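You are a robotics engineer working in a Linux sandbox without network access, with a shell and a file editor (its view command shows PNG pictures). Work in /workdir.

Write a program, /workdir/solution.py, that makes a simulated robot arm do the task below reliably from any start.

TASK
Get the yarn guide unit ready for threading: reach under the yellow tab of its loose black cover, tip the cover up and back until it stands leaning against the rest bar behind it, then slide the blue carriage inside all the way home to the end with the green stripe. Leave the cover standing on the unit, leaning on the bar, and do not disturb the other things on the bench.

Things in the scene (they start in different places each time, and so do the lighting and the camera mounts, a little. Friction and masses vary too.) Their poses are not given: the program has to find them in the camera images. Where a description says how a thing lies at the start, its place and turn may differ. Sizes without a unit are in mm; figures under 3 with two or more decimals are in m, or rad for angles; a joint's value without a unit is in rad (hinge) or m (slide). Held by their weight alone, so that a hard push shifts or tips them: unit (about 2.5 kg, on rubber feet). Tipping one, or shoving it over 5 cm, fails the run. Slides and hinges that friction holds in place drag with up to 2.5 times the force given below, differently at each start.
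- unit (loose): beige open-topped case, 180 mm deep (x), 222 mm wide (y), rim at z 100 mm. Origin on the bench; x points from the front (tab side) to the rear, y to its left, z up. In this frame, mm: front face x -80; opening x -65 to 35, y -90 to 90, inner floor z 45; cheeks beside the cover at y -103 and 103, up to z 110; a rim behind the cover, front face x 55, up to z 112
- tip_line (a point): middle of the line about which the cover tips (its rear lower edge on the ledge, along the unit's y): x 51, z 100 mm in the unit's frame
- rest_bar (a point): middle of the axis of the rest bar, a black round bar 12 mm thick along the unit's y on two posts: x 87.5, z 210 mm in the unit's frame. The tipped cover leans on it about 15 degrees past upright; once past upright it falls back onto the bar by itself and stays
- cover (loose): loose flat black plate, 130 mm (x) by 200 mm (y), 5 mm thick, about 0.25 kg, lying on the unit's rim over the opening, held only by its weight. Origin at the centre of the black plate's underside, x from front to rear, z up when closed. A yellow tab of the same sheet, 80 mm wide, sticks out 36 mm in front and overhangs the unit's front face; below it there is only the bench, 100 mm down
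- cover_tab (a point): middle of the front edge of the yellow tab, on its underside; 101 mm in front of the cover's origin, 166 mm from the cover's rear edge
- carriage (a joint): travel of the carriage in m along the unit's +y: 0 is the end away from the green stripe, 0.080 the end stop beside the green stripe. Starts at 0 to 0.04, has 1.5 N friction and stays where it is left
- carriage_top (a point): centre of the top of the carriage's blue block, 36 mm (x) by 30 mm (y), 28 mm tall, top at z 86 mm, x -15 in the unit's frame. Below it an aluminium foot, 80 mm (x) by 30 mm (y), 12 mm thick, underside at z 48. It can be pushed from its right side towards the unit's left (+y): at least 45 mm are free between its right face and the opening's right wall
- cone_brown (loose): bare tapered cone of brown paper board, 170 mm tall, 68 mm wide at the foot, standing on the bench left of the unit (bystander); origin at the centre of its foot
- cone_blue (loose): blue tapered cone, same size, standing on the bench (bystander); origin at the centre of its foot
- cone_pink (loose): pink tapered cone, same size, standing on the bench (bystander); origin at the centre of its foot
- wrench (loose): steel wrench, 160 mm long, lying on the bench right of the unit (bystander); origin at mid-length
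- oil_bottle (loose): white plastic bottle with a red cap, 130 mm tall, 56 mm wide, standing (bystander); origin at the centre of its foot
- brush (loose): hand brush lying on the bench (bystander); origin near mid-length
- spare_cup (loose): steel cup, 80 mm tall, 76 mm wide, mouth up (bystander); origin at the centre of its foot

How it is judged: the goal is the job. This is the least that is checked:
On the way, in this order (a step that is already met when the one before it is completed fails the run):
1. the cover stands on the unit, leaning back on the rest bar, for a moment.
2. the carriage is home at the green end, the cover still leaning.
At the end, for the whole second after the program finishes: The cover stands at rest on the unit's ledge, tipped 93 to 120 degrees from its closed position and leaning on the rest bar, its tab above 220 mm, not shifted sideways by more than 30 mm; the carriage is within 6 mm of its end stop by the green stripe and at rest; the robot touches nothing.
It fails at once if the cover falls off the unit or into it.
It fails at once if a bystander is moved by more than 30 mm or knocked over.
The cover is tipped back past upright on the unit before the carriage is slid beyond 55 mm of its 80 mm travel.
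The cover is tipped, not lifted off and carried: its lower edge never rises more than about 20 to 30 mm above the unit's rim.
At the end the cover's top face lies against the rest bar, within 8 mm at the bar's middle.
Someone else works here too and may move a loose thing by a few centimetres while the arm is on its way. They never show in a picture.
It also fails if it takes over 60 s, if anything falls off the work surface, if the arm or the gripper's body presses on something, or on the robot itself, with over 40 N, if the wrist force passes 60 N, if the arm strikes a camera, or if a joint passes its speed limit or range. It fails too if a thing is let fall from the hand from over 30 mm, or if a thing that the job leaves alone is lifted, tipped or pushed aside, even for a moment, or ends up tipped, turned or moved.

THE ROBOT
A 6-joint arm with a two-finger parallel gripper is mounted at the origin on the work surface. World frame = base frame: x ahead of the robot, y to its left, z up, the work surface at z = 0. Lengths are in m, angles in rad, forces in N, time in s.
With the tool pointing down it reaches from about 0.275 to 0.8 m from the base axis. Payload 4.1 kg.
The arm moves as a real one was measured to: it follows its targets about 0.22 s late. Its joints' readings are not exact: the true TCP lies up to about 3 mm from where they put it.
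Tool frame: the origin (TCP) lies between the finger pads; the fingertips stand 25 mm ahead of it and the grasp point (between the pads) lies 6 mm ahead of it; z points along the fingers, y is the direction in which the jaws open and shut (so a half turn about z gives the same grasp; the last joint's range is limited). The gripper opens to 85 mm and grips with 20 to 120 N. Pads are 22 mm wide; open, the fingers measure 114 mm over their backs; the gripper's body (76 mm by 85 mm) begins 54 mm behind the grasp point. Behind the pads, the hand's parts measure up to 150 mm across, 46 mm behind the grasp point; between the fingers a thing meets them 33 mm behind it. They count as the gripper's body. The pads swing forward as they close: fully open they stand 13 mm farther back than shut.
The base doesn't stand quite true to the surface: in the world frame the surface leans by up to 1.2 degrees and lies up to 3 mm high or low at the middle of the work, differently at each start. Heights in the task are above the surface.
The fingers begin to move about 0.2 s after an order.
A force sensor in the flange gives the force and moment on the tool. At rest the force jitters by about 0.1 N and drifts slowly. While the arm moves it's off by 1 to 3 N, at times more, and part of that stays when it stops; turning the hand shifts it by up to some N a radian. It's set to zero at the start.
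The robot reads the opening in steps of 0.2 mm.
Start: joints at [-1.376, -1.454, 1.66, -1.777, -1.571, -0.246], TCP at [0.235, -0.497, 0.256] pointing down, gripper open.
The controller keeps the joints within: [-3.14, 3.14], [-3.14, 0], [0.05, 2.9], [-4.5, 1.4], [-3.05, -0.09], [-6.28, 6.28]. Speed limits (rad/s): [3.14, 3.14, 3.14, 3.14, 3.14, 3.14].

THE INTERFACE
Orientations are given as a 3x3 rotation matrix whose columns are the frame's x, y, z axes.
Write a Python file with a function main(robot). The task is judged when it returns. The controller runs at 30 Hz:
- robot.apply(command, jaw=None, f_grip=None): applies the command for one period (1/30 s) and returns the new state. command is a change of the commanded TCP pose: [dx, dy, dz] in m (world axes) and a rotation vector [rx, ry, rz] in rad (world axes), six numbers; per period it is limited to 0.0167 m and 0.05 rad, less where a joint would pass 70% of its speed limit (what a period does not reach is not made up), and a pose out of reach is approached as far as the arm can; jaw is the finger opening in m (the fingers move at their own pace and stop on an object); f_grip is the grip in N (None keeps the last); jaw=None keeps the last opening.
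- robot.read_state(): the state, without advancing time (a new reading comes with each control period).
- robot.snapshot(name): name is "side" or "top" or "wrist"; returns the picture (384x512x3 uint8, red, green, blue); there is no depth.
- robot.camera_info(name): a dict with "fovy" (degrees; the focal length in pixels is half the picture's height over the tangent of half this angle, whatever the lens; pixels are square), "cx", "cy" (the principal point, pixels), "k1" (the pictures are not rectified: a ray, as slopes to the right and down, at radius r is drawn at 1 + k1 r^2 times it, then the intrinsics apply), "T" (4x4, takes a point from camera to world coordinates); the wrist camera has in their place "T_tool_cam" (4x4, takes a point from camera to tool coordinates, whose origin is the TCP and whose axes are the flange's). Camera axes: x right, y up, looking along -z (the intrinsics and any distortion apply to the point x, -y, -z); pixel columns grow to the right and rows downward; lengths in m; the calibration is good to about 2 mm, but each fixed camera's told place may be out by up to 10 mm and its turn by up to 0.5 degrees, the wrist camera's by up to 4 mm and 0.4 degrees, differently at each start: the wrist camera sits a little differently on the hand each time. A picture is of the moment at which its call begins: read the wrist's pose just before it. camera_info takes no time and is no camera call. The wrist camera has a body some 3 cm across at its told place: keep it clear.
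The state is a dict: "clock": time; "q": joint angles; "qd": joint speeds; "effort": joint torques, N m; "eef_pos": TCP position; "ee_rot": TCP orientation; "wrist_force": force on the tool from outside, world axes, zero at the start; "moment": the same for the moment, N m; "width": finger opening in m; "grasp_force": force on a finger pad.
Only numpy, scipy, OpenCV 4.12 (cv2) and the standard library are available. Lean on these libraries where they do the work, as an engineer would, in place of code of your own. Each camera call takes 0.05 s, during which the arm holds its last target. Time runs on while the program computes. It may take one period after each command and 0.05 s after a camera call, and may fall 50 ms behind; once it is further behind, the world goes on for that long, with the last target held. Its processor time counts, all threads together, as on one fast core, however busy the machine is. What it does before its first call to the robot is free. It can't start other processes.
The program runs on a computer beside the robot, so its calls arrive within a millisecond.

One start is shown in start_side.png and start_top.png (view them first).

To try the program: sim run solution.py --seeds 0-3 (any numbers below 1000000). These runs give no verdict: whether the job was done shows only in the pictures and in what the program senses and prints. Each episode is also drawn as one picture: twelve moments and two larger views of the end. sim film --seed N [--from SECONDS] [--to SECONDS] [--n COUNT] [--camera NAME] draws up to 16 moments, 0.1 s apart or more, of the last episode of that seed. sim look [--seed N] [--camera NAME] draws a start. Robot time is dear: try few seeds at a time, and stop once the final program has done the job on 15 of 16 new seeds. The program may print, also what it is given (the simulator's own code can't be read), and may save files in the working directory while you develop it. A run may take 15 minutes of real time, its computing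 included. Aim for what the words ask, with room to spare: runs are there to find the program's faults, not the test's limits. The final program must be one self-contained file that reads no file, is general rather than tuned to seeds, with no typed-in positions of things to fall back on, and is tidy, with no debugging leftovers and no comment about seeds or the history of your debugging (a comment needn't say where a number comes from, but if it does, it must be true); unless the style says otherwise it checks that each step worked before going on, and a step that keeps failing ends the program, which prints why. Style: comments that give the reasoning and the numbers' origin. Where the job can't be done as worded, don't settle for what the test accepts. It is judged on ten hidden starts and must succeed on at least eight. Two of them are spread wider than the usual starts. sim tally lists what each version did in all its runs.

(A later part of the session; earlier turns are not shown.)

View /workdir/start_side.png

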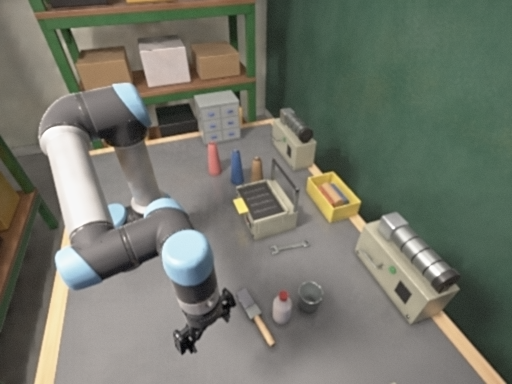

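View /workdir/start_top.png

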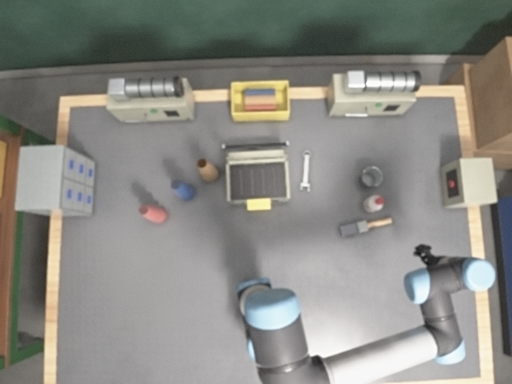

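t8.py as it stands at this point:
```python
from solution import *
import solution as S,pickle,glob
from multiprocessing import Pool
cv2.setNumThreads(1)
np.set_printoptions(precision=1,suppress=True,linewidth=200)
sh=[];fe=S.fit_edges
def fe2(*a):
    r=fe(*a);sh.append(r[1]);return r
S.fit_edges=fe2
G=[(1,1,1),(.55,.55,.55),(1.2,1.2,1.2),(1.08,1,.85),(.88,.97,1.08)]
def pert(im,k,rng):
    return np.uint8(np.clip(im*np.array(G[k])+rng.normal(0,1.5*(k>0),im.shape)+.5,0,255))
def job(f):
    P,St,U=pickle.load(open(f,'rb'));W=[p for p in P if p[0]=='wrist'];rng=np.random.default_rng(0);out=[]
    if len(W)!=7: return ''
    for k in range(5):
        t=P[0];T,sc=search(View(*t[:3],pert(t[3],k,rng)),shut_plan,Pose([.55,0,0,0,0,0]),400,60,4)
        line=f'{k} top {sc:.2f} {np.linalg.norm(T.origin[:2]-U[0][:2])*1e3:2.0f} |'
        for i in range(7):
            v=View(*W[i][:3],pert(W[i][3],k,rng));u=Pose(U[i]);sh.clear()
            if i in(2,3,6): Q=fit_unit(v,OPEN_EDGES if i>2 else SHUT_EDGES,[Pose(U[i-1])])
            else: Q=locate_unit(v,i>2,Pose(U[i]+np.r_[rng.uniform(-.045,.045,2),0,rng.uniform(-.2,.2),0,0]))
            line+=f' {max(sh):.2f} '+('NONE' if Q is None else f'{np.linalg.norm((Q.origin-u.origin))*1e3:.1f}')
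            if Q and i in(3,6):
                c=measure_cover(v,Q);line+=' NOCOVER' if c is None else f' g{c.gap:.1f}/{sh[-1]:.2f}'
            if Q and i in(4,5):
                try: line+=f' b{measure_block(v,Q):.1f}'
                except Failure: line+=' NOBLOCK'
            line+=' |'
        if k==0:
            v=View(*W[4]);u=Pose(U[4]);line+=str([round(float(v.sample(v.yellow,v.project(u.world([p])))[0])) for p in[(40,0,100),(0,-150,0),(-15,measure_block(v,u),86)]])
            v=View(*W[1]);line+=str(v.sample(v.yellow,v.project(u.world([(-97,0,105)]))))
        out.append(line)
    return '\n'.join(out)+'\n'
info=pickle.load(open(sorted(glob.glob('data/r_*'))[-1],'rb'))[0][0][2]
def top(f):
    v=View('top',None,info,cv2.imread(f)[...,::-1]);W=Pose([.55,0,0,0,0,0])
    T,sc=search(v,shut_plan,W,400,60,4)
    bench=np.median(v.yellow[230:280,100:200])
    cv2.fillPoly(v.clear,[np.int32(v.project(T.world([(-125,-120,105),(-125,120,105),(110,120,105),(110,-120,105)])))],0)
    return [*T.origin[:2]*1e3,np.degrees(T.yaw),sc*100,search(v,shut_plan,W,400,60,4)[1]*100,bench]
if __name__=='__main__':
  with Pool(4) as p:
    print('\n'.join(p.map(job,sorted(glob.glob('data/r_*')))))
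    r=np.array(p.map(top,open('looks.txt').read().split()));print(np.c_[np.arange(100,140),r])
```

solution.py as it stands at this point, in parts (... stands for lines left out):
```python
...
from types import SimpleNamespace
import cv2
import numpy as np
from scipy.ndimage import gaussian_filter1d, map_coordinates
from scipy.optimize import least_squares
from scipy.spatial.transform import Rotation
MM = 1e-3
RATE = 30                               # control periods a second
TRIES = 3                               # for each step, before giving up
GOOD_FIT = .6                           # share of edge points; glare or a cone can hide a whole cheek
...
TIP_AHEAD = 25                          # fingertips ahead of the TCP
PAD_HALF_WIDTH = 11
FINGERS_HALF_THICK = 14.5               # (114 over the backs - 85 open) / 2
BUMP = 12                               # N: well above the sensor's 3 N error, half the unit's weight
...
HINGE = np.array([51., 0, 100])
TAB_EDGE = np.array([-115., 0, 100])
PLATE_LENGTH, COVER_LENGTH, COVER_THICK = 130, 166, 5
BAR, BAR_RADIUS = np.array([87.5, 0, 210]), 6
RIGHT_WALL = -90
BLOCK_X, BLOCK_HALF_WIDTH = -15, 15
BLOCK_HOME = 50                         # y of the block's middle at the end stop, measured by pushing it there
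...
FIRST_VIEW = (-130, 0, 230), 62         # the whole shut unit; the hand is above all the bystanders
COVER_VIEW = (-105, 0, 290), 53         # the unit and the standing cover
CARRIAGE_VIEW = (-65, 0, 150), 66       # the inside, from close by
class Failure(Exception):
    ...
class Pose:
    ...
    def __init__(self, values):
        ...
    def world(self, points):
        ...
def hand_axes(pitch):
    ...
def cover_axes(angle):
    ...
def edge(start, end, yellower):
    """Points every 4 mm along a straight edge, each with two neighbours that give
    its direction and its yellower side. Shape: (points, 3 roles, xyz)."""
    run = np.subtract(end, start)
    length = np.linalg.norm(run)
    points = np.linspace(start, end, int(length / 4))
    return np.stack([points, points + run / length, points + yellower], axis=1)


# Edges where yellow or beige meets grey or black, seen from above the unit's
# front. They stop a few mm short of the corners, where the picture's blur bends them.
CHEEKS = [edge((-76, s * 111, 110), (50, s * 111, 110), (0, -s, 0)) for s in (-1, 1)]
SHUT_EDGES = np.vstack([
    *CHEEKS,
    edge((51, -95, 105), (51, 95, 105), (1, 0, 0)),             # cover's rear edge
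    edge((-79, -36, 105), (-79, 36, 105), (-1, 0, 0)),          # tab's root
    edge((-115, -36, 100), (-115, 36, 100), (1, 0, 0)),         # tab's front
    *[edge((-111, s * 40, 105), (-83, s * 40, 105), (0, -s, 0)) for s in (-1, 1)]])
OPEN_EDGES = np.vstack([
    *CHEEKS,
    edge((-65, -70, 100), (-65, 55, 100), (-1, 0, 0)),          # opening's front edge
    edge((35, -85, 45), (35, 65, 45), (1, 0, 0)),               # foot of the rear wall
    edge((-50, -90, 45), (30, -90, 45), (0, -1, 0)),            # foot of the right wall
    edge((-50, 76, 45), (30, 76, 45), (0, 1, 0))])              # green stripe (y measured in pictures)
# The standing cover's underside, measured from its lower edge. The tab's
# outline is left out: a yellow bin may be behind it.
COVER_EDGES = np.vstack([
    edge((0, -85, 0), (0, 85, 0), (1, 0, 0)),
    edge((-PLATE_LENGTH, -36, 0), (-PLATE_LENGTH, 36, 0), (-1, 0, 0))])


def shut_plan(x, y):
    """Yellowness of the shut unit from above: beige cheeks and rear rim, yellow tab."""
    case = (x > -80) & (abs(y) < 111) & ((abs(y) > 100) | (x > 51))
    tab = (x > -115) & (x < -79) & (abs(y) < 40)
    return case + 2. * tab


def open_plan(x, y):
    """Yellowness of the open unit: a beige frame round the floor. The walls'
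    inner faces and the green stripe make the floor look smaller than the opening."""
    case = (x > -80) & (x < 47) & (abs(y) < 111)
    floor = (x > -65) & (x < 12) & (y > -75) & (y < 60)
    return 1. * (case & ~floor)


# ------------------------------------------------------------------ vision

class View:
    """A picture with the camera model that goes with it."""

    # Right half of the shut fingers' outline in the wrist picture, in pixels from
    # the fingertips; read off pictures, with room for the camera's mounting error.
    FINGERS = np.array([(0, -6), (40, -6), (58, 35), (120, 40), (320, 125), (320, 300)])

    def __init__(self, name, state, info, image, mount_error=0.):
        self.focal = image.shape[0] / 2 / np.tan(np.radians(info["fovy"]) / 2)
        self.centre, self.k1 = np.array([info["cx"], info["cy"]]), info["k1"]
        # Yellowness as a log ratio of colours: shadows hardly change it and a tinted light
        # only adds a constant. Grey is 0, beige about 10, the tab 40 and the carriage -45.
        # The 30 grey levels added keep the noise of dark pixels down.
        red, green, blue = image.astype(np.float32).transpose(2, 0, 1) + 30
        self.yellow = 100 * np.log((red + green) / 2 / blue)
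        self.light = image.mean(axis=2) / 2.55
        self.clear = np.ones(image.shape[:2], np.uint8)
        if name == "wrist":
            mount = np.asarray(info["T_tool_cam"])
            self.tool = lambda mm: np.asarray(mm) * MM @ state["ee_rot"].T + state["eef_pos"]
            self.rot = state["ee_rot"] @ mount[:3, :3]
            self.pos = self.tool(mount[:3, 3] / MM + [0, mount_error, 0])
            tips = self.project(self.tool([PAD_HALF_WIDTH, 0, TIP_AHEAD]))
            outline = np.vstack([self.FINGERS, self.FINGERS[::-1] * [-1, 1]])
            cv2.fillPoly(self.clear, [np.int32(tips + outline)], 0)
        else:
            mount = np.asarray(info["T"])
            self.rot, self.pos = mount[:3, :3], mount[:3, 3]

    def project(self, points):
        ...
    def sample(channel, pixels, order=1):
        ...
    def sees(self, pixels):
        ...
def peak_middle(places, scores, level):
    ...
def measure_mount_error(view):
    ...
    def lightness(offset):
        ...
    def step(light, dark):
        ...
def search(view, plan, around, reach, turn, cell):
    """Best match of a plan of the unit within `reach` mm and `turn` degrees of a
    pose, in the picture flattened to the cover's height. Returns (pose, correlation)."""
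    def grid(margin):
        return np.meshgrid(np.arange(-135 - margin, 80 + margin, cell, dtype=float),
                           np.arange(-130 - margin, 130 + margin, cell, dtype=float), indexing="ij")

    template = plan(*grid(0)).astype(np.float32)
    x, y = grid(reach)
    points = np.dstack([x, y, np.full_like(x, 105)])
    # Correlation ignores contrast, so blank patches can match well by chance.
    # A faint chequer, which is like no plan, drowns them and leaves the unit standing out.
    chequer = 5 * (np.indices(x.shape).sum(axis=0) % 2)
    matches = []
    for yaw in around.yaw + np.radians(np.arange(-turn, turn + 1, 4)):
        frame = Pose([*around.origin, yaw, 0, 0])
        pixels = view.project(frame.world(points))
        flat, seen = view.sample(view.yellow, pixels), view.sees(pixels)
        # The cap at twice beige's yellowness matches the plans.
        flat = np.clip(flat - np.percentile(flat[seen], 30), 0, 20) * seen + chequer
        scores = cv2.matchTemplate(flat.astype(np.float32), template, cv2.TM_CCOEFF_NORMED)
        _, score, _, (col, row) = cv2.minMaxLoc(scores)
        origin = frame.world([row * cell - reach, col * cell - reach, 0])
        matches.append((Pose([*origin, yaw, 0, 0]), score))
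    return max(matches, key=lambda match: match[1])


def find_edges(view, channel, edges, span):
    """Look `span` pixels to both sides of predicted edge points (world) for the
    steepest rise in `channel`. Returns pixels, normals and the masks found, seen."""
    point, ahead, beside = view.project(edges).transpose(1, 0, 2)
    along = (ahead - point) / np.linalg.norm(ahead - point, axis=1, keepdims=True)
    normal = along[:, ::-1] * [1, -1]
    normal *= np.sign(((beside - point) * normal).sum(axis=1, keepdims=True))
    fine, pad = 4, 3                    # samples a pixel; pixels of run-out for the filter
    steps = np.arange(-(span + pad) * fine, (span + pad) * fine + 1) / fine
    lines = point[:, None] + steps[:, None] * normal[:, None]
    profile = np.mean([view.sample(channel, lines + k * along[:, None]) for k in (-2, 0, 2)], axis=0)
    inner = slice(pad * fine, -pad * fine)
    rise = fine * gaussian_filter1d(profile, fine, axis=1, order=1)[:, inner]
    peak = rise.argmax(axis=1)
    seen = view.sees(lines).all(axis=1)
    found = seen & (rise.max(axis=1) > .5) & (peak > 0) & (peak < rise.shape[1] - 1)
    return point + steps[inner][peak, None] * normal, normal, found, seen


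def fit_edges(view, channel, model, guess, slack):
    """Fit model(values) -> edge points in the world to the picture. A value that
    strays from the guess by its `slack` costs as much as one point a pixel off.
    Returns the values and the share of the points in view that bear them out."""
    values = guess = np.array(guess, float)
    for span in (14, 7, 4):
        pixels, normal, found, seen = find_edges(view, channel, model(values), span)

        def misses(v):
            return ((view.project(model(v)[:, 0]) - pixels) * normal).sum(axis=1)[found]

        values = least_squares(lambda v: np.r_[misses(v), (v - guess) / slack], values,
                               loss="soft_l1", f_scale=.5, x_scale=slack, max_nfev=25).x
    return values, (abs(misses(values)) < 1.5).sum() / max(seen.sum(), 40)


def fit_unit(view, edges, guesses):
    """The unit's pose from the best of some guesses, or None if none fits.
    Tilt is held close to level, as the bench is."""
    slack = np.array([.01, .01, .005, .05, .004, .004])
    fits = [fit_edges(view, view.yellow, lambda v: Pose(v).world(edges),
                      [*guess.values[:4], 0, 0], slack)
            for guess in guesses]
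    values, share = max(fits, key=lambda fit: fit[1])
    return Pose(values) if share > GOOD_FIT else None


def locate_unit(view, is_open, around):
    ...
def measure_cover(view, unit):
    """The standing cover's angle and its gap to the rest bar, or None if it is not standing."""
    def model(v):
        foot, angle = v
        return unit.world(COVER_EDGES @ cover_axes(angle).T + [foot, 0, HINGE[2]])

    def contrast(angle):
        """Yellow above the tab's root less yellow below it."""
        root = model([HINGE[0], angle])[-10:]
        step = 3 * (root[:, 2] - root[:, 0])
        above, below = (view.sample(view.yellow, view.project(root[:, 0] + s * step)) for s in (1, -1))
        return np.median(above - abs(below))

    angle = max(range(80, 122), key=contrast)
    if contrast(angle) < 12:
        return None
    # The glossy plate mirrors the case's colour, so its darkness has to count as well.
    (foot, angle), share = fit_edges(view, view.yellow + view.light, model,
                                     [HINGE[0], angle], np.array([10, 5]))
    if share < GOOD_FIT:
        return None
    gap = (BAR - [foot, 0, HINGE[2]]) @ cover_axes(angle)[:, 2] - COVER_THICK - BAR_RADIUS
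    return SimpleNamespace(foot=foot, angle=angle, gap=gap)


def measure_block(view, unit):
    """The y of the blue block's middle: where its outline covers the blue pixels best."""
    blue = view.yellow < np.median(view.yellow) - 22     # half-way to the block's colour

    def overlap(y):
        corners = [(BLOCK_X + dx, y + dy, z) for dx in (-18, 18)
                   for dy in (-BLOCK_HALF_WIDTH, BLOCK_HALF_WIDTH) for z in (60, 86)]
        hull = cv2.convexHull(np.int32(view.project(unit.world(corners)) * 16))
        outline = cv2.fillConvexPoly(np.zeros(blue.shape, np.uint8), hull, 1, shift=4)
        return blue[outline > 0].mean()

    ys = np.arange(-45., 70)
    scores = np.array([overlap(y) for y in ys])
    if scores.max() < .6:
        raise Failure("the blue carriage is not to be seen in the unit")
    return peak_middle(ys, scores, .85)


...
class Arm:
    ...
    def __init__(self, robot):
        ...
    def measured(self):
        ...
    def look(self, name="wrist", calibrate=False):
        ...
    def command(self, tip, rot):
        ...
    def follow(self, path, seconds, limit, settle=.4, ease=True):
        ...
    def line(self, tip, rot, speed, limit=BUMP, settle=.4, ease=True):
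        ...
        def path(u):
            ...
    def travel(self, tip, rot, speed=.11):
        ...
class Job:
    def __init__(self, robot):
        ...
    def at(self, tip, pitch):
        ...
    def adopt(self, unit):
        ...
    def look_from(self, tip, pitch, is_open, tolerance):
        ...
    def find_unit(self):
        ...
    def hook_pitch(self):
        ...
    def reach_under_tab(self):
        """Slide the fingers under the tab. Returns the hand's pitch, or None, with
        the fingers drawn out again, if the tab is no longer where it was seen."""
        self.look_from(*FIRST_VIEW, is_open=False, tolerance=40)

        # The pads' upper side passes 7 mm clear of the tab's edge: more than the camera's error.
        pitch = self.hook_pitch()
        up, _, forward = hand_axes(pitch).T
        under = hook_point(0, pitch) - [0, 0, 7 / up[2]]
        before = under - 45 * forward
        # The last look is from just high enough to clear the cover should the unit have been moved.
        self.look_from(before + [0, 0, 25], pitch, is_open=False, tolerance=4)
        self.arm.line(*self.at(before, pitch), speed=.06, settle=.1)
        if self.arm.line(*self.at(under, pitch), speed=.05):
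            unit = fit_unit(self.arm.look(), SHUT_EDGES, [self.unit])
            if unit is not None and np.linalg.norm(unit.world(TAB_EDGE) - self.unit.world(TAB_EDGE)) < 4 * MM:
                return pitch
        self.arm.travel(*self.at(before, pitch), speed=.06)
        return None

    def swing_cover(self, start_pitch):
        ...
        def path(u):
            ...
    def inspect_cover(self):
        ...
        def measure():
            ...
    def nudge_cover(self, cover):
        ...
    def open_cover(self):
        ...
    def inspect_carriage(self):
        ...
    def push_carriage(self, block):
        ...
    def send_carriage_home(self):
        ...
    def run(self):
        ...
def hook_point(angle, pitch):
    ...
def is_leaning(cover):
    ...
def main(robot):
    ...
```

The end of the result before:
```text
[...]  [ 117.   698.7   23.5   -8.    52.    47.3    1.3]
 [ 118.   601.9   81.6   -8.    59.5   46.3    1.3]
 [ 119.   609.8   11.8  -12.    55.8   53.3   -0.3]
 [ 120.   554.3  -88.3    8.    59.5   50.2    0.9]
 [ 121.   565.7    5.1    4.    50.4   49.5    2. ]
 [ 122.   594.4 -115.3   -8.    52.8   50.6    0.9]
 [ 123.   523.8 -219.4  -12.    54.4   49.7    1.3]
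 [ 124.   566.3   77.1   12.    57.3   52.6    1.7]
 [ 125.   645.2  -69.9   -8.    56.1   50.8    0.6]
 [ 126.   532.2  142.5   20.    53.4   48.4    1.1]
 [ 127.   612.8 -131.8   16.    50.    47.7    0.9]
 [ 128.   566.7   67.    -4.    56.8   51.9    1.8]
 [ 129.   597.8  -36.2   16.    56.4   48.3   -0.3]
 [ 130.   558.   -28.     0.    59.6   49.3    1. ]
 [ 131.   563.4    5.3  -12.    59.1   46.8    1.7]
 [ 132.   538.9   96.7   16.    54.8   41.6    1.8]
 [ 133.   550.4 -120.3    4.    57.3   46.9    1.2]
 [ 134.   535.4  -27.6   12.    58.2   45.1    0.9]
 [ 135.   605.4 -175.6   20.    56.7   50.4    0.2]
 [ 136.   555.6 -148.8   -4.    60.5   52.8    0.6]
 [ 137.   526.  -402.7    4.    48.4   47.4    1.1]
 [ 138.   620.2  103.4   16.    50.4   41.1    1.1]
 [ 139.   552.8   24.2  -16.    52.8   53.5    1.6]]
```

```bash
cd /workdir; python3 - <<'E'
s=open('solution.py').read()
def rep(a,b):
    global s
    assert s.count(a)==1,a
    s=s.replace(a,b)
a=s.index("        # Yellowness as a log");b=s.index("        self.clear = np.ones")
s=s[:a]+'''        # Lab's blue-to-yellow axis tells the unit from the bench in shadow and glare alike:
        # grey is 0, beige about 10, the tab 40 and the carriage -40.
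        lab = cv2.cvtColor(image.astype(np.float32) / 255, cv2.COLOR_RGB2Lab)
        self.light, self.yellow = lab[..., 0], lab[..., 2]
'''+s[b:]
rep("blue = view.yellow < np.median(view.yellow) - 22     # half-way to the block's colour","blue = view.yellow < -15")
rep("def find_edges(view, channel, edges, span):","def find_edges(view, edges, light, span):")
rep("steepest rise in `channel`. Returns pixels, normals and the masks found, seen.","steepest rise in yellowness plus `light` times lightness.\n    Returns pixels, normals and the masks found, seen.")
rep('''    profile = np.mean([view.sample(channel, lines + k * along[:, None]) for k in (-2, 0, 2)], axis=0)
''','''    band = np.array([lines + k * along[:, None] for k in (-2, 0, 2)])
    profile = (view.sample(view.yellow, band) + light * view.sample(view.light, band)).mean(axis=0)
''')
rep("def fit_edges(view, channel, model,","def fit_edges(view, model, light,")
rep("find_edges(view, channel, model(values), span)","find_edges(view, model(values), light, span)")
rep('''    fits = [fit_edges(view, view.yellow, lambda v: Pose(v).world(edges),
                      [*guess.values[:4], 0, 0], slack)
''','''    # Lightness helps on the unit's top; inside, the bright rails would pass for edges.
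    outside = (edges[:, 0, 2] > 100) | (edges[:, 0, 0] < -80)
    light = np.where(outside, .3, 0)[:, None]
    fits = [fit_edges(view, lambda v: Pose(v).world(edges), light, [*guess.values[:4], 0, 0], slack)
''')
rep('''fit_edges(view, view.yellow + view.light, model,
                                     [HINGE[0], angle], np.array([10, 5]))''','''fit_edges(view, model, 1., [HINGE[0], angle], np.array([10, 5]))''')
open('solution.py','w').write(s)
E
sed -i 's/^G=.*/G=[(1,1,1),(.65,.65,.65),(1.2,1.2,1.2),(1.04,1,.93),(.95,.99,1.05)]/' t8.py
OMP_NUM_THREADS=1 python3 t8.py
```

```text


0 top 0.66  2 | 1.00 1.6 | 0.98 0.8 | 0.97 0.3 | 1.00 1.3 g0.5/1.00 | 0.93 0.6 b-28.2 | 0.86 0.7 b50.1 | 0.97 1.1 g0.7/1.00 |[10, 9, -47][39.2]
1 top 0.67  2 | 1.00 1.5 | 0.99 0.8 | 0.94 0.3 | 0.88 1.3 g-0.1/1.00 | 0.81 0.9 b-28.5 | 0.78 0.9 b50.3 | 0.92 1.5 g0.6/1.00 |
2 top 0.65  2 | 0.94 1.2 | 0.99 0.7 | 1.00 0.5 | 0.88 0.8 g3.4/1.00 | 0.83 0.4 b-28.8 | 0.77 1.0 b49.5 | 0.88 1.0 g3.5/1.00 |
3 top 0.70  2 | 0.76 5.4 | 0.99 0.8 | 0.92 0.3 | 0.99 1.8 g-0.3/1.00 | 0.93 1.2 b-28.3 | 0.88 1.0 b50.1 | 0.99 1.8 g-0.2/1.00 |
4 top 0.58  6 | 1.00 1.6 | 0.97 0.7 | 1.00 0.3 | 0.75 13.1 g-15.1/1.00 | 0.73 1.0 b-28.5 | 0.68 1.1 b49.4 | 0.78 13.5 g-15.2/1.00 |

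0 top 0.64  7 | 1.00 2.0 | 0.94 1.5 | 0.90 1.5 | 0.97 1.6 g-0.1/1.00 | 0.91 1.3 b4.5 | 0.86 1.3 b49.5 | 0.99 1.4 g-0.1/1.00 |[9, 10, -37][38.4]
1 top 0.64  7 | 1.00 1.9 | 0.92 1.5 | 0.90 1.2 | 0.80 1.9 g-1.0/1.00 | 0.76 1.4 b4.6 | 0.71 1.4 b49.9 | 0.82 1.7 g-0.7/1.00 |
2 top 0.63  7 | 0.99 1.1 | 0.93 1.2 | 0.90 1.3 | 0.89 1.2 g2.9/1.00 | 0.80 1.1 b5.2 | 0.73 1.2 b49.8 | 0.63 15.2 NOCOVER |
3 top 0.69  7 | 1.00 2.0 | 0.95 1.6 | 0.90 1.5 | 0.94 1.5 g-1.1/1.00 | 0.93 1.2 b4.6 | 0.86 1.1 b49.7 | 0.72 18.0 NOCOVER |
4 top 0.57 12 | 1.00 1.8 | 0.89 1.5 | 0.90 1.4 | 0.79 13.6 g-15.9/1.00 | 0.65 1.6 b4.8 | 0.64 2.6 b49.6 | 0.79 14.1 g-15.2/0.98 |

0 top 0.58  4 | 0.67 12.7 | 0.69 3.7 | 0.86 2.4 | 0.96 2.9 g0.5/1.00 | 0.93 2.3 b1.5 | 0.88 2.3 b49.9 | 0.94 2.9 g0.9/1.00 |[6, 9, -34][31.7]
1 top 0.60  4 | 0.75 13.4 | 0.63 2.0 | 0.86 2.4 | 0.74 2.2 g0.0/1.00 | 0.80 2.1 b1.2 | 0.79 2.2 b50.2 | 0.81 2.5 g0.7/1.00 |
2 top 0.49  5 | 0.64 11.7 | 0.71 4.0 | 0.86 2.4 | 0.76 2.8 g-2.3/1.00 | 0.84 2.1 b0.9 | 0.78 1.9 b49.1 | 0.81 3.1 g-2.3/1.00 |
3 top 0.66  7 | 0.70 12.8 | 0.67 4.0 | 0.86 2.4 | 0.94 2.9 g0.3/1.00 | 0.92 2.2 b1.4 | 0.86 1.8 b49.9 | 0.93 2.9 g0.7/1.00 |
4 top 0.48  6 | 0.64 12.0 | 0.68 3.1 | 0.86 2.4 | 0.82 13.1 g-14.1/1.00 | 0.73 2.1 b1.1 | 0.67 1.6 b49.3 | 0.80 13.2 g-13.8/1.00 |

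0 top 0.63  5 | 0.97 0.6 | 0.93 0.5 | 0.98 1.4 | 0.96 0.8 g0.1/1.00 | 0.92 0.4 b-3.2 | 0.84 0.5 b49.5 | 0.93 1.0 g0.1/1.00 |[8, 11, -36][35.2]
1 top 0.63  5 | 0.96 0.5 | 0.94 0.5 | 0.98 1.3 | 0.84 0.8 g0.7/1.00 | 0.82 0.8 b-3.3 | 0.76 0.6 b50.1 | 0.84 1.6 g-0.0/1.00 |
2 top 0.62  5 | 0.96 0.2 | 0.89 0.7 | 1.00 0.9 | 0.83 1.6 g1.7/1.00 | 0.80 0.6 b-3.6 | 0.69 0.5 b49.1 | 0.82 0.8 g0.6/1.00 |
3 top 0.67  5 | 0.99 0.8 | 0.98 0.5 | 1.00 1.5 | 0.96 0.9 g-0.5/1.00 | 0.96 0.4 b-3.3 | 0.88 0.5 b49.6 | 0.96 1.5 g-0.8/1.00 |
4 top 0.57  5 | 0.95 0.6 | 0.92 0.5 | 0.98 1.2 | 0.76 13.1 g-15.7/1.00 | 0.64 1.7 b-3.2 | 0.58 NONE | 0.71 12.7 g-16.1/1.00 |

0 top 0.63  7 | 1.00 2.2 | 1.00 1.9 | 0.97 1.4 | 0.93 2.2 g0.5/1.00 | 0.94 2.3 b-25.8 | 0.89 2.2 b49.6 | 0.95 2.2 g0.6/1.00 |[9, 9, -38][37.7]
1 top 0.64  7 | 1.00 2.3 | 0.95 1.9 | 0.98 1.4 | 0.79 2.4 g0.4/1.00 | 0.81 2.3 b-25.8 | 0.76 2.3 b49.9 | 0.87 2.2 g0.1/1.00 |
2 top 0.63  8 | 1.00 2.1 | 0.97 1.9 | 0.98 1.5 | 0.80 2.8 g1.0/1.00 | 0.87 2.3 b-25.7 | 0.81 2.4 b49.5 | 0.85 2.1 g0.1/1.00 |
3 top 0.68  7 | 1.00 2.1 | 1.00 1.9 | 0.98 1.4 | 0.93 2.4 g-0.3/1.00 | 0.96 2.3 b-25.7 | 0.90 2.2 b49.8 | 0.94 1.9 g-0.2/1.00 |
4 top 0.57  1 | 1.00 2.2 | 0.92 2.0 | 0.98 1.5 | 0.76 13.3 g-15.1/1.00 | 0.73 2.8 b-25.7 | 0.71 4.0 b49.9 | 0.75 13.7 g-14.7/1.00 |

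[[ 100.   545.4   74.6  -12.    64.1   44.2    1.3]
 [ 101.   578.  -170.5    4.    62.9   43.1    0.8]
 [ 102.   614.2  115.8   -4.    62.1   48.5    0.9]
 [ 103.   556.2 -152.2   16.    65.7   40.6    2.6]
 [ 104.   619.7   58.8  -12.    62.7   56.3    0.3]
 [ 105.   558.    20.     0.    61.8   40.1    0.8]
 [ 106.   627.3 -130.9    4.    63.8   51.    -0.1]
 [ 107.   638.2  -24.     8.    64.1   51.3   -0.5]
 [ 108.   611.1 -100.5   -4.    55.9   47.7   -0.3]
 [ 109.   551.7   11.9   -8.    64.6   47.3    0.5]
 [ 110.   570.   -84.     0.    63.2   43.5    0.8]
 [ 111.   619.2 -147.8    8.    64.3   52.3    1.4]
 [ 112.   588.5   76.3  -16.    61.3   42.3    1.5]
 [ 113.   573.3  -46.5    4.    66.4   48.3    0. ]
 [ 114.   615.2 -176.6    8.    60.4   45.3    0.8]
 [ 115.   639.1  -49.4   16.    56.1   42.1    0.7]
 [ 116.   565.   -41.3   20.    63.7   38.9    0.9]
 [ 117.   583.8 -146.7   -4.    59.1   49.9    0.9]
 [ 118.   606.4   85.    -8.    66.1   44.5    1.2]
 [ 119.   613.7   11.   -12.    63.2   54.6   -0.4]
 [ 120.   558.3  -87.7    8.    65.6   45.6    0.7]
 [ 121.   573.4    9.7    4.    61.2   46.6    1.4]
 [ 122.   598.9 -111.9   -8.    62.3   45.5    0.7]
 [ 123.   530.7 -223.5   -8.    63.8   45.8    0.9]
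 [ 124.   571.1   74.    12.    64.3   46.4    1.3]
 [ 125.   649.2  -70.5   -8.    62.4   47.1    0.4]
 [ 126.   537.3  140.1   20.    63.8   38.9    0.8]
 [ 127.   616.6 -130.7   16.    59.2   40.5    0.7]
 [ 128.   574.    68.     0.    65.1   48.8    1.4]
 [ 129.   602.8  -39.    16.    62.9   45.7   -0.4]
 [ 130.   560.3  -24.8   -4.    65.5   44.1    0.8]
 [ 131.   566.5    0.6  -12.    66.6   49.2    1.1]
 [ 132.   541.7  101.6   16.    62.2   41.8    1.8]
 [ 133.   550.1 -116.3    4.    63.8   42.3    0.9]
 [ 134.   536.3  -31.5   12.    64.6   42.6    0.7]
 [ 135.   610.5 -178.    20.    62.1   45.6   -0.2]
 [ 136.   555.6 -148.8   -4.    66.4   49.5    0.5]
 [ 137.   630.3    3.2    8.    56.1   44.6    0.8]
 [ 138.   623.   108.3   16.    61.4   40.2    0.8]
 [ 139.   557.7   26.9  -16.    63.1   47.5    1.3]]
```

```bash
cd /workdir; cat > t9.py <<'E'
from solution import *
import pickle,glob
from t8 import pert
np.set_printoptions(precision=1,suppress=True,linewidth=200)
fs=sorted(glob.glob('data/r_*'));ims=[]
for f,i,k in((fs[4],0,0),(fs[4],1,0),(fs[5],3,4),(fs[5],5,4)):
    P,St,U=pickle.load(open(f,'rb'));W=[p for p in P if p[0]=='wrist']
    I=pert(W[i][3],k,np.random.default_rng(0));v=View(*W[i][:3],I);E=OPEN_EDGES if i>2 else SHUT_EDGES
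    Q=fit_unit(v,E,[Pose(U[i])]) or Pose(U[i]);print((Q.values-U[i])*[1e3,1e3,1e3,57,57,57])
    light=np.where((E[:,0,2]>100)|(E[:,0,0]<-80),.3,0)[:,None]
    px,n,found,seen=find_edges(v,Pose(U[i]).world(E),light,14)
    im=cv2.resize(I,None,fx=2,fy=2,interpolation=cv2.INTER_CUBIC)
    for p,q,a in zip(v.project(Pose(U[i]).world(E[:,0])),px,found):
        if a: cv2.circle(im,tuple(np.int32((q*2+.5).round())),2,(0,255,0) if np.linalg.norm(p-q)<1.5 else (255,0,0),-1)
    ims.append(im[:600,80:920])
cv2.imwrite('m.png',np.vstack([np.hstack(ims[:2]),np.hstack(ims[2:])])[...,::-1])
E
python3 t9.py
```

View /workdir/m.png

```text
[11.5 -2.9  4.9 -1.  -5.9 -1.4]
[ 2.7  2.4 -0.8 -0.6 -0.7  1.1]
[-12.9   0.9  -0.2  -0.4  -1.2  -0. ]
[-2.  -0.2 -0.1 -0.  -0.4 -0.2]
```

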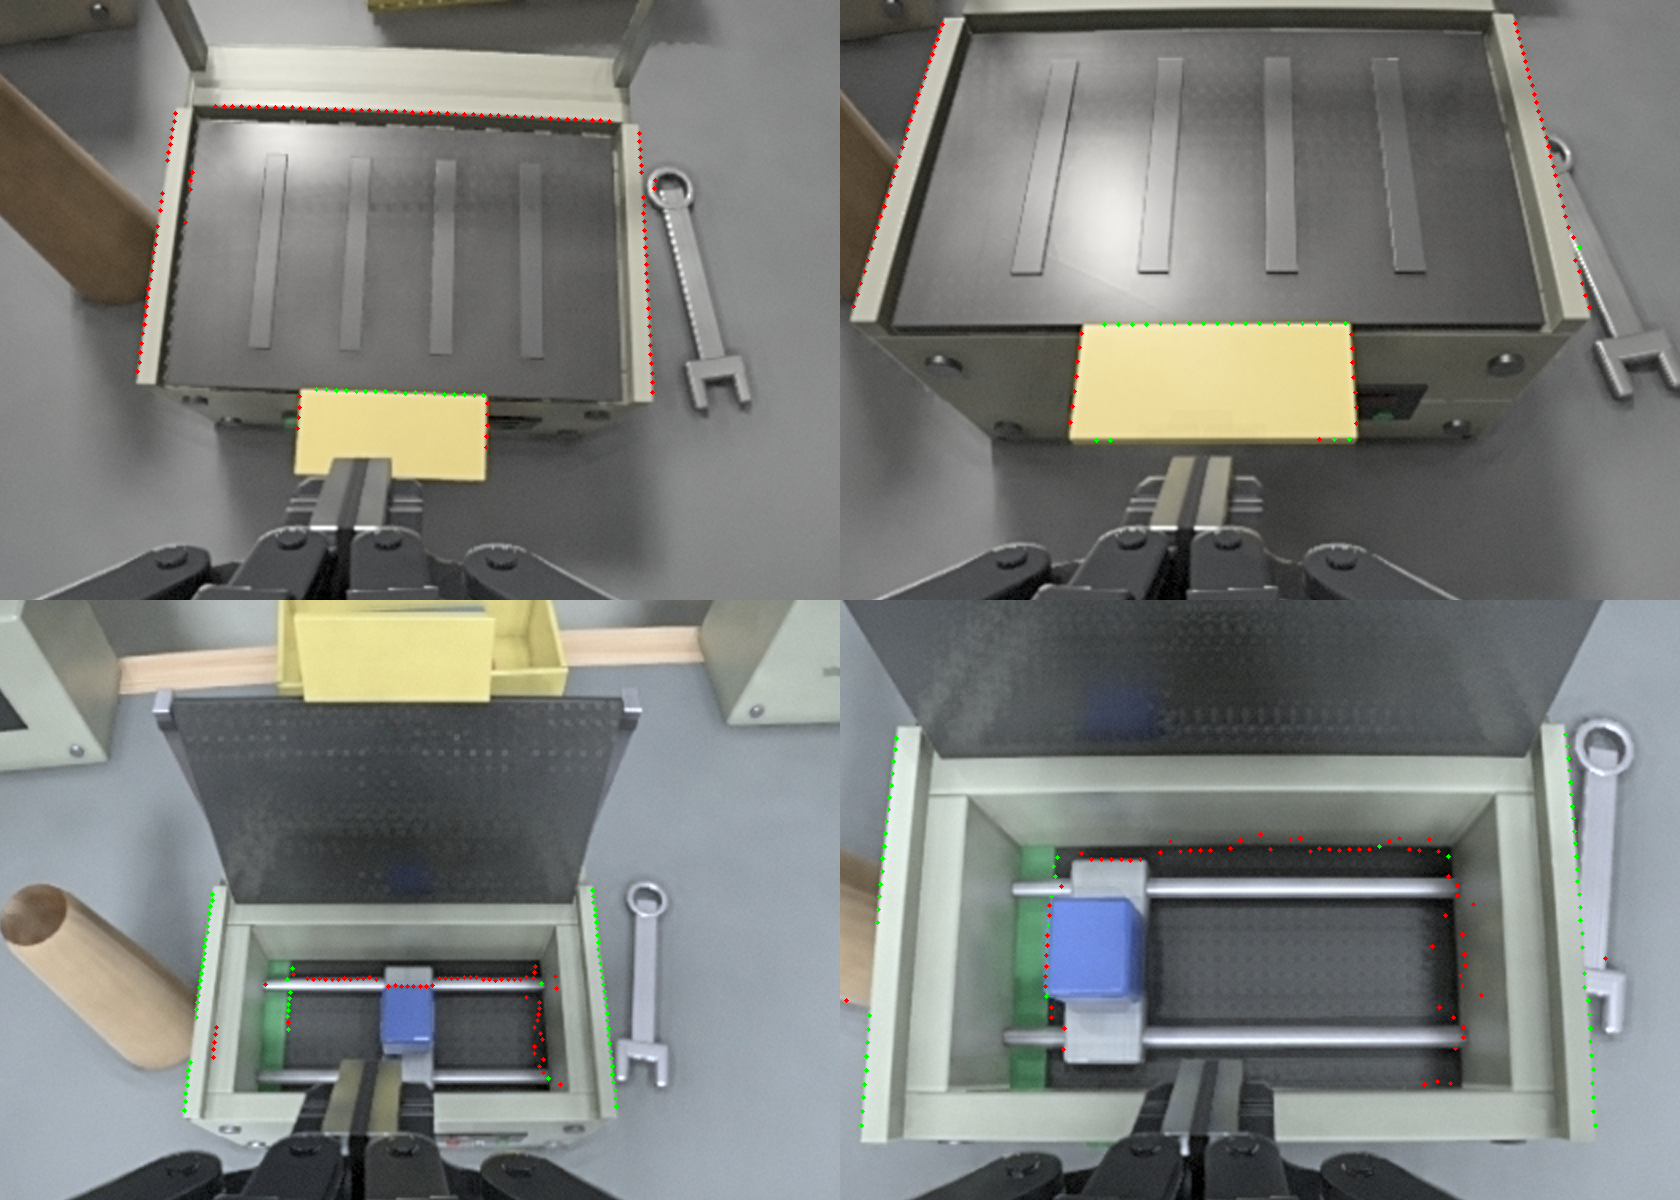

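```bash
cd /workdir; python3 - <<'E'
s=open('solution.py').read()
def rep(a,b):
    global s
    assert s.count(a)==1,a
    s=s.replace(a,b)
rep('''    edge((51, -95, 105), (51, 95, 105), (1, 0, 0)),             # cover's rear edge
''','')
rep('''lab[..., 0], lab[..., 2]
''','''lab[..., 0], lab[..., 2]
        # What edges are found in: yellow and beige are also lighter than what lies beside them.
        # The carriage's bright rails, level in the wrist picture and under 15 pixels
        # thick, would pass for edges and are filtered out.
        broad = cv2.morphologyEx(self.light, cv2.MORPH_OPEN, np.ones((15, 1), np.uint8))
        self.beige = self.yellow + .3 * broad
''')
rep("def find_edges(view, edges, light, span):","def find_edges(view, edges, span):")
rep("steepest rise in yellowness plus `light` times lightness.\n    Returns","steepest rise towards beige. Returns")
rep('''    band = np.array([lines + k * along[:, None] for k in (-2, 0, 2)])
    profile = (view.sample(view.yellow, band) + light * view.sample(view.light, band)).mean(axis=0)
''','''    profile = np.mean([view.sample(view.beige, lines + k * along[:, None]) for k in (-2, 0, 2)], axis=0)
''')
rep("def fit_edges(view, model, light,","def fit_edges(view, model,")
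rep("find_edges(view, model(values), light, span)","find_edges(view, model(values), span)")
a=s.index("    # Lightness helps on");b=s.index("    fits = [")
s=s[:a]+s[b:]
rep("world(edges), light, [","world(edges), [")
rep("    # The glossy plate mirrors the case's colour, so its darkness has to count as well.\n","")
rep("fit_edges(view, model, 1., [","fit_edges(view, model, [")
a=s.index("def shut_plan");b=s.index("# ------------------------------------------------------------------ vision")
s=s[:a]+'''def shut_plan(x, y):
    """Yellowness and lightness of the shut unit from above: beige cheeks and
    rear rim, yellow tab, black plate."""
    outline = (x > -80) & (abs(y) < 111)
    plate = outline & (abs(y) < 100) & (x < 51)
    case = outline & ~plate
    tab = (x > -115) & (x <= -80) & (abs(y) < 40)
    return case + 2. * tab, 1. * (case | tab) - plate


def open_plan(x, y):
    """The same for the open unit: a beige frame round a dark floor, the cover behind.
    The walls' inner faces and the green stripe make the floor look smaller than the opening."""
    floor = (x > -65) & (x < 12) & (y > -75) & (y < 60)
    case = (x > -80) & (x < 47) & (abs(y) < 111) & ~floor
    plate = (x >= 47) & (abs(y) < 100)
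    return 1. * case, 1. * case - floor - plate


'''+s[b:]
a=s.index("    template = plan(");b=s.index("        origin = frame.world([row")
s=s[:a]+'''    templates = np.float32(plan(*grid(0)))
    x, y = grid(reach)
    points = np.dstack([x, y, np.full_like(x, 105)])
    # Correlation ignores contrast, so blank patches can match well by chance.
    # A faint chequer, which is like no plan, drowns them and leaves the unit standing out.
    chequer = 4 * (np.indices(x.shape).sum(axis=0) % 2)
    matches = []
    for yaw in around.yaw + np.radians(np.arange(-turn, turn + 1, 4)):
        frame = Pose([*around.origin, yaw, 0, 0])
        pixels = view.project(frame.world(points))
        seen = view.sees(pixels)
        yellow, light = view.sample(view.yellow, pixels), view.sample(view.light, pixels)
        # Both are taken relative to the bench. The cap at twice beige's yellowness matches the plans.
        yellow = np.clip(yellow - np.percentile(yellow[seen], 30), 0, 20)
        light = light - np.median(light[seen])
        scores = np.mean([cv2.matchTemplate(np.float32(flat * seen + chequer), template, cv2.TM_CCOEFF_NORMED)
                          for flat, template in zip((yellow, light), templates)], axis=0)
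        _, score, _, (col, row) = cv2.minMaxLoc(scores)
'''+s[b:]
rep("unit = fit_unit(self.arm.look(), SHUT_EDGES, [self.unit])","unit = locate_unit(self.arm.look(), False, self.unit)")
open('solution.py','w').write(s)
E
sed -i 's/if i in(2,3,6)/if i in(3,6)/' t8.py
OMP_NUM_THREADS=1 python3 t8.py
```

```text


0 top 0.76  2 | 1.00 2.2 | 0.97 1.1 | 0.97 0.3 | 1.00 1.9 g-0.1/1.00 | 0.97 1.2 b-28.1 | 0.90 0.9 b50.1 | 1.00 2.0 g-0.1/1.00 |[10, 9, -47][39.2]
1 top 0.76  2 | 1.00 2.4 | 0.96 1.1 | 0.94 0.3 | 1.00 1.8 g-0.1/1.00 | 0.96 1.2 b-28.1 | 0.88 0.9 b50.2 | 0.99 2.2 g-0.2/1.00 |
2 top 0.76  2 | 0.91 2.9 | 0.90 1.1 | 0.98 0.5 | 1.00 1.5 g2.8/1.00 | 0.93 1.0 b-28.7 | 0.86 0.8 b49.4 | 1.00 1.7 g3.1/1.00 |
3 top 0.78  3 | 1.00 2.3 | 1.00 1.1 | 0.95 0.3 | 1.00 1.9 g-0.1/1.00 | 0.97 1.2 b-28.3 | 0.90 0.9 b50.1 | 0.99 2.1 g-0.0/1.00 |
4 top 0.72  2 | 1.00 2.3 | 0.93 1.1 | 0.98 0.3 | 1.00 1.8 g0.1/1.00 | 0.97 1.2 b-28.1 | 0.90 0.8 b49.9 | 1.00 2.0 g0.1/1.00 |

0 top 0.71  7 | 1.00 3.4 | 0.87 2.6 | 0.90 1.6 | 0.99 1.7 g-1.0/1.00 | 1.00 1.2 b4.4 | 0.93 1.2 b49.5 | 0.74 17.9 NOCOVER |[9, 10, -37][38.4]
1 top 0.71  4 | 1.00 3.4 | 0.89 2.5 | 0.90 1.7 | 0.98 1.7 g-1.2/1.00 | 0.98 1.3 b4.6 | 0.92 1.2 b49.9 | 0.73 17.7 NOCOVER |
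2 top 0.71  7 | 1.00 2.8 | 0.86 2.1 | 0.92 3.0 | 0.99 1.7 g2.0/1.00 | 0.95 1.3 b5.3 | 0.89 1.1 b49.8 | 0.69 17.4 NOCOVER |
3 top 0.74  7 | 1.00 3.4 | 0.92 2.5 | 0.90 1.5 | 0.99 1.7 g-0.9/1.00 | 0.98 1.3 b4.6 | 0.92 1.2 b49.7 | 0.86 1.8 g-0.6/1.00 |
4 top 0.68  7 | 1.00 3.6 | 0.83 2.9 | 0.90 1.7 | 0.99 1.8 g-0.9/1.00 | 0.98 1.2 b4.7 | 0.92 1.2 b49.4 | 0.75 17.9 NOCOVER |

0 top 0.67  7 | 1.00 1.4 | 0.96 1.8 | 0.84 2.4 | 1.00 3.2 g0.3/1.00 | 1.00 2.5 b1.5 | 0.92 1.9 b49.8 | 1.00 3.5 g0.5/1.00 |[6, 9, -34][31.7]
1 top 0.67  7 | 0.99 1.4 | 0.96 1.7 | 0.85 2.4 | 0.95 3.1 g0.5/1.00 | 0.99 2.5 b1.5 | 0.92 1.9 b50.2 | 0.99 3.6 g0.6/1.00 |
2 top 0.57  7 | 1.00 1.5 | 0.99 2.0 | 0.86 2.4 | 0.99 2.9 g1.5/1.00 | 0.99 2.5 b1.3 | 0.90 1.9 b49.5 | 0.99 3.4 g1.7/1.00 |
3 top 0.71  7 | 1.00 1.4 | 0.93 1.8 | 0.86 2.4 | 0.97 3.2 g0.4/1.00 | 0.98 2.5 b1.5 | 0.90 1.9 b49.9 | 0.98 3.5 g0.5/1.00 |
4 top 0.61  7 | 0.99 1.4 | 0.97 1.8 | 0.84 2.4 | 0.99 3.1 g0.4/1.00 | 0.99 2.5 b1.4 | 0.92 1.9 b49.7 | 0.99 3.4 g0.8/1.00 |

0 top 0.72  5 | 0.92 2.6 | 0.92 0.5 | 1.00 1.4 | 1.00 0.8 g-0.4/1.00 | 0.99 0.3 b-3.2 | 0.92 0.3 b49.5 | 1.00 1.3 g-0.5/1.00 |[8, 11, -36][35.2]
1 top 0.72  5 | 0.92 2.4 | 0.89 0.5 | 1.00 1.4 | 0.99 0.5 g0.0/1.00 | 0.97 0.3 b-3.1 | 0.92 0.3 b49.9 | 1.00 1.2 g-0.5/1.00 |
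2 top 0.72  5 | 0.90 2.7 | 0.91 0.5 | 0.98 0.8 | 0.97 0.4 g1.2/1.00 | 0.95 0.5 b-3.4 | 0.94 0.4 b49.0 | 0.98 0.8 g0.6/1.00 |
3 top 0.74  5 | 0.96 2.4 | 0.96 0.5 | 0.96 1.4 | 1.00 0.8 g-0.6/1.00 | 0.99 0.4 b-3.3 | 0.95 0.3 b49.7 | 1.00 1.3 g-0.6/1.00 |
4 top 0.69  5 | 0.91 2.8 | 0.90 0.5 | 1.00 1.2 | 0.98 0.7 g-0.0/1.00 | 0.97 0.3 b-3.1 | 0.92 0.3 b49.5 | 0.97 1.4 g-0.5/1.00 |

0 top 0.75  7 | 1.00 2.9 | 1.00 1.9 | 0.97 1.3 | 0.76 18.0 NOCOVER | 1.00 2.4 b-25.9 | 0.93 2.2 b49.5 | 0.73 18.7 NOCOVER |[9, 9, -38][37.7]
1 top 0.75  7 | 1.00 2.9 | 0.95 1.8 | 0.95 1.3 | 0.73 18.6 NOCOVER | 1.00 2.4 b-25.8 | 0.93 2.2 b49.9 | 0.74 18.8 NOCOVER |
2 top 0.75  7 | 1.00 3.2 | 0.93 2.0 | 0.98 1.5 | 0.77 18.0 NOCOVER | 1.00 2.4 b-25.7 | 0.93 2.2 b49.5 | 0.73 18.5 NOCOVER |
3 top 0.77  7 | 1.00 2.9 | 0.98 1.9 | 0.97 1.4 | 0.73 18.2 NOCOVER | 1.00 2.4 b-25.7 | 0.93 2.2 b49.7 | 0.74 18.5 NOCOVER |
4 top 0.72  7 | 1.00 2.9 | 0.91 1.8 | 0.98 1.4 | 0.73 17.9 NOCOVER | 0.98 2.4 b-25.7 | 0.92 2.2 b49.3 | 0.73 18.4 NOCOVER |

[[ 100.   546.2   78.5  -12.    75.1   42.3    1.3]
 [ 101.   578.  -170.5    4.    73.8   37.     0.8]
 [ 102.   614.   111.8   -4.    65.3   36.9    0.9]
 [ 103.   556.2 -152.2   16.    74.1   38.4    2.6]
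 [ 104.   619.7   58.8  -12.    74.4   45.3    0.3]
 [ 105.   558.    20.     0.    66.1   35.1    0.8]
 [ 106.   630.  -128.     0.    74.9   37.6   -0.1]
 [ 107.   638.2  -24.     8.    76.6   37.5   -0.5]
 [ 108.   615.1 -100.8   -4.    63.8   35.    -0.3]
 [ 109.   551.7   11.9   -8.    76.6   41.8    0.5]
 [ 110.   570.   -84.     0.    69.7   36.8    0.8]
 [ 111.   615.3 -148.4    8.    74.2   40.     1.4]
 [ 112.   588.5   76.3  -16.    70.2   36.5    1.5]
 [ 113.   577.3  -46.2    4.    78.2   41.2    0. ]
 [ 114.   615.2 -176.6    8.    69.2   42.9    0.8]
 [ 115.   643.2  -53.8   12.    64.2   41.5    0.7]
 [ 116.   565.   -41.3   20.    75.1   38.3    0.9]
 [ 117.   583.8 -146.7   -4.    66.6   34.8    0.9]
 [ 118.   606.4   85.    -8.    76.6   37.6    1.2]
 [ 119.   609.8   11.8  -12.    74.5   46.    -0.4]
 [ 120.   558.8  -91.7    8.    76.6   39.1    0.7]
 [ 121.   573.4    9.7    4.    71.3   40.4    1.4]
 [ 122.   598.9 -111.9   -8.    69.9   33.5    0.7]
 [ 123.   530.7 -223.5   -8.    73.1   35.     0.9]
 [ 124.   572.2   71.8    8.    74.5   37.4    1.3]
 [ 125.   649.2  -70.5   -8.    75.    40.6    0.4]
 [ 126.   537.3  140.1   20.    71.2   34.4    0.8]
 [ 127.   621.6 -133.4   16.    66.3   36.1    0.7]
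 [ 128.   574.    68.     0.    72.1   38.6    1.4]
 [ 129.   602.8  -39.    16.    73.3   43.5   -0.4]
 [ 130.   560.3  -24.8   -4.    73.9   35.9    0.8]
 [ 131.   566.5    0.6  -12.    76.3   44.4    1.1]
 [ 132.   541.7  101.6   16.    66.6   41.5    1.8]
 [ 133.   550.1 -116.3    4.    74.8   34.1    0.9]
 [ 134.   540.2  -30.7   12.    73.2   41.2    0.7]
 [ 135.   610.5 -178.    20.    73.6   34.4   -0.2]
 [ 136.   555.6 -148.8   -4.    77.2   44.1    0.5]
 [ 137.   634.3    3.8    8.    63.    38.8    0.8]
 [ 138.   626.8  109.4   16.    68.9   41.1    0.8]
 [ 139.   557.7   26.9  -16.    71.3   37.3    1.3]]
```

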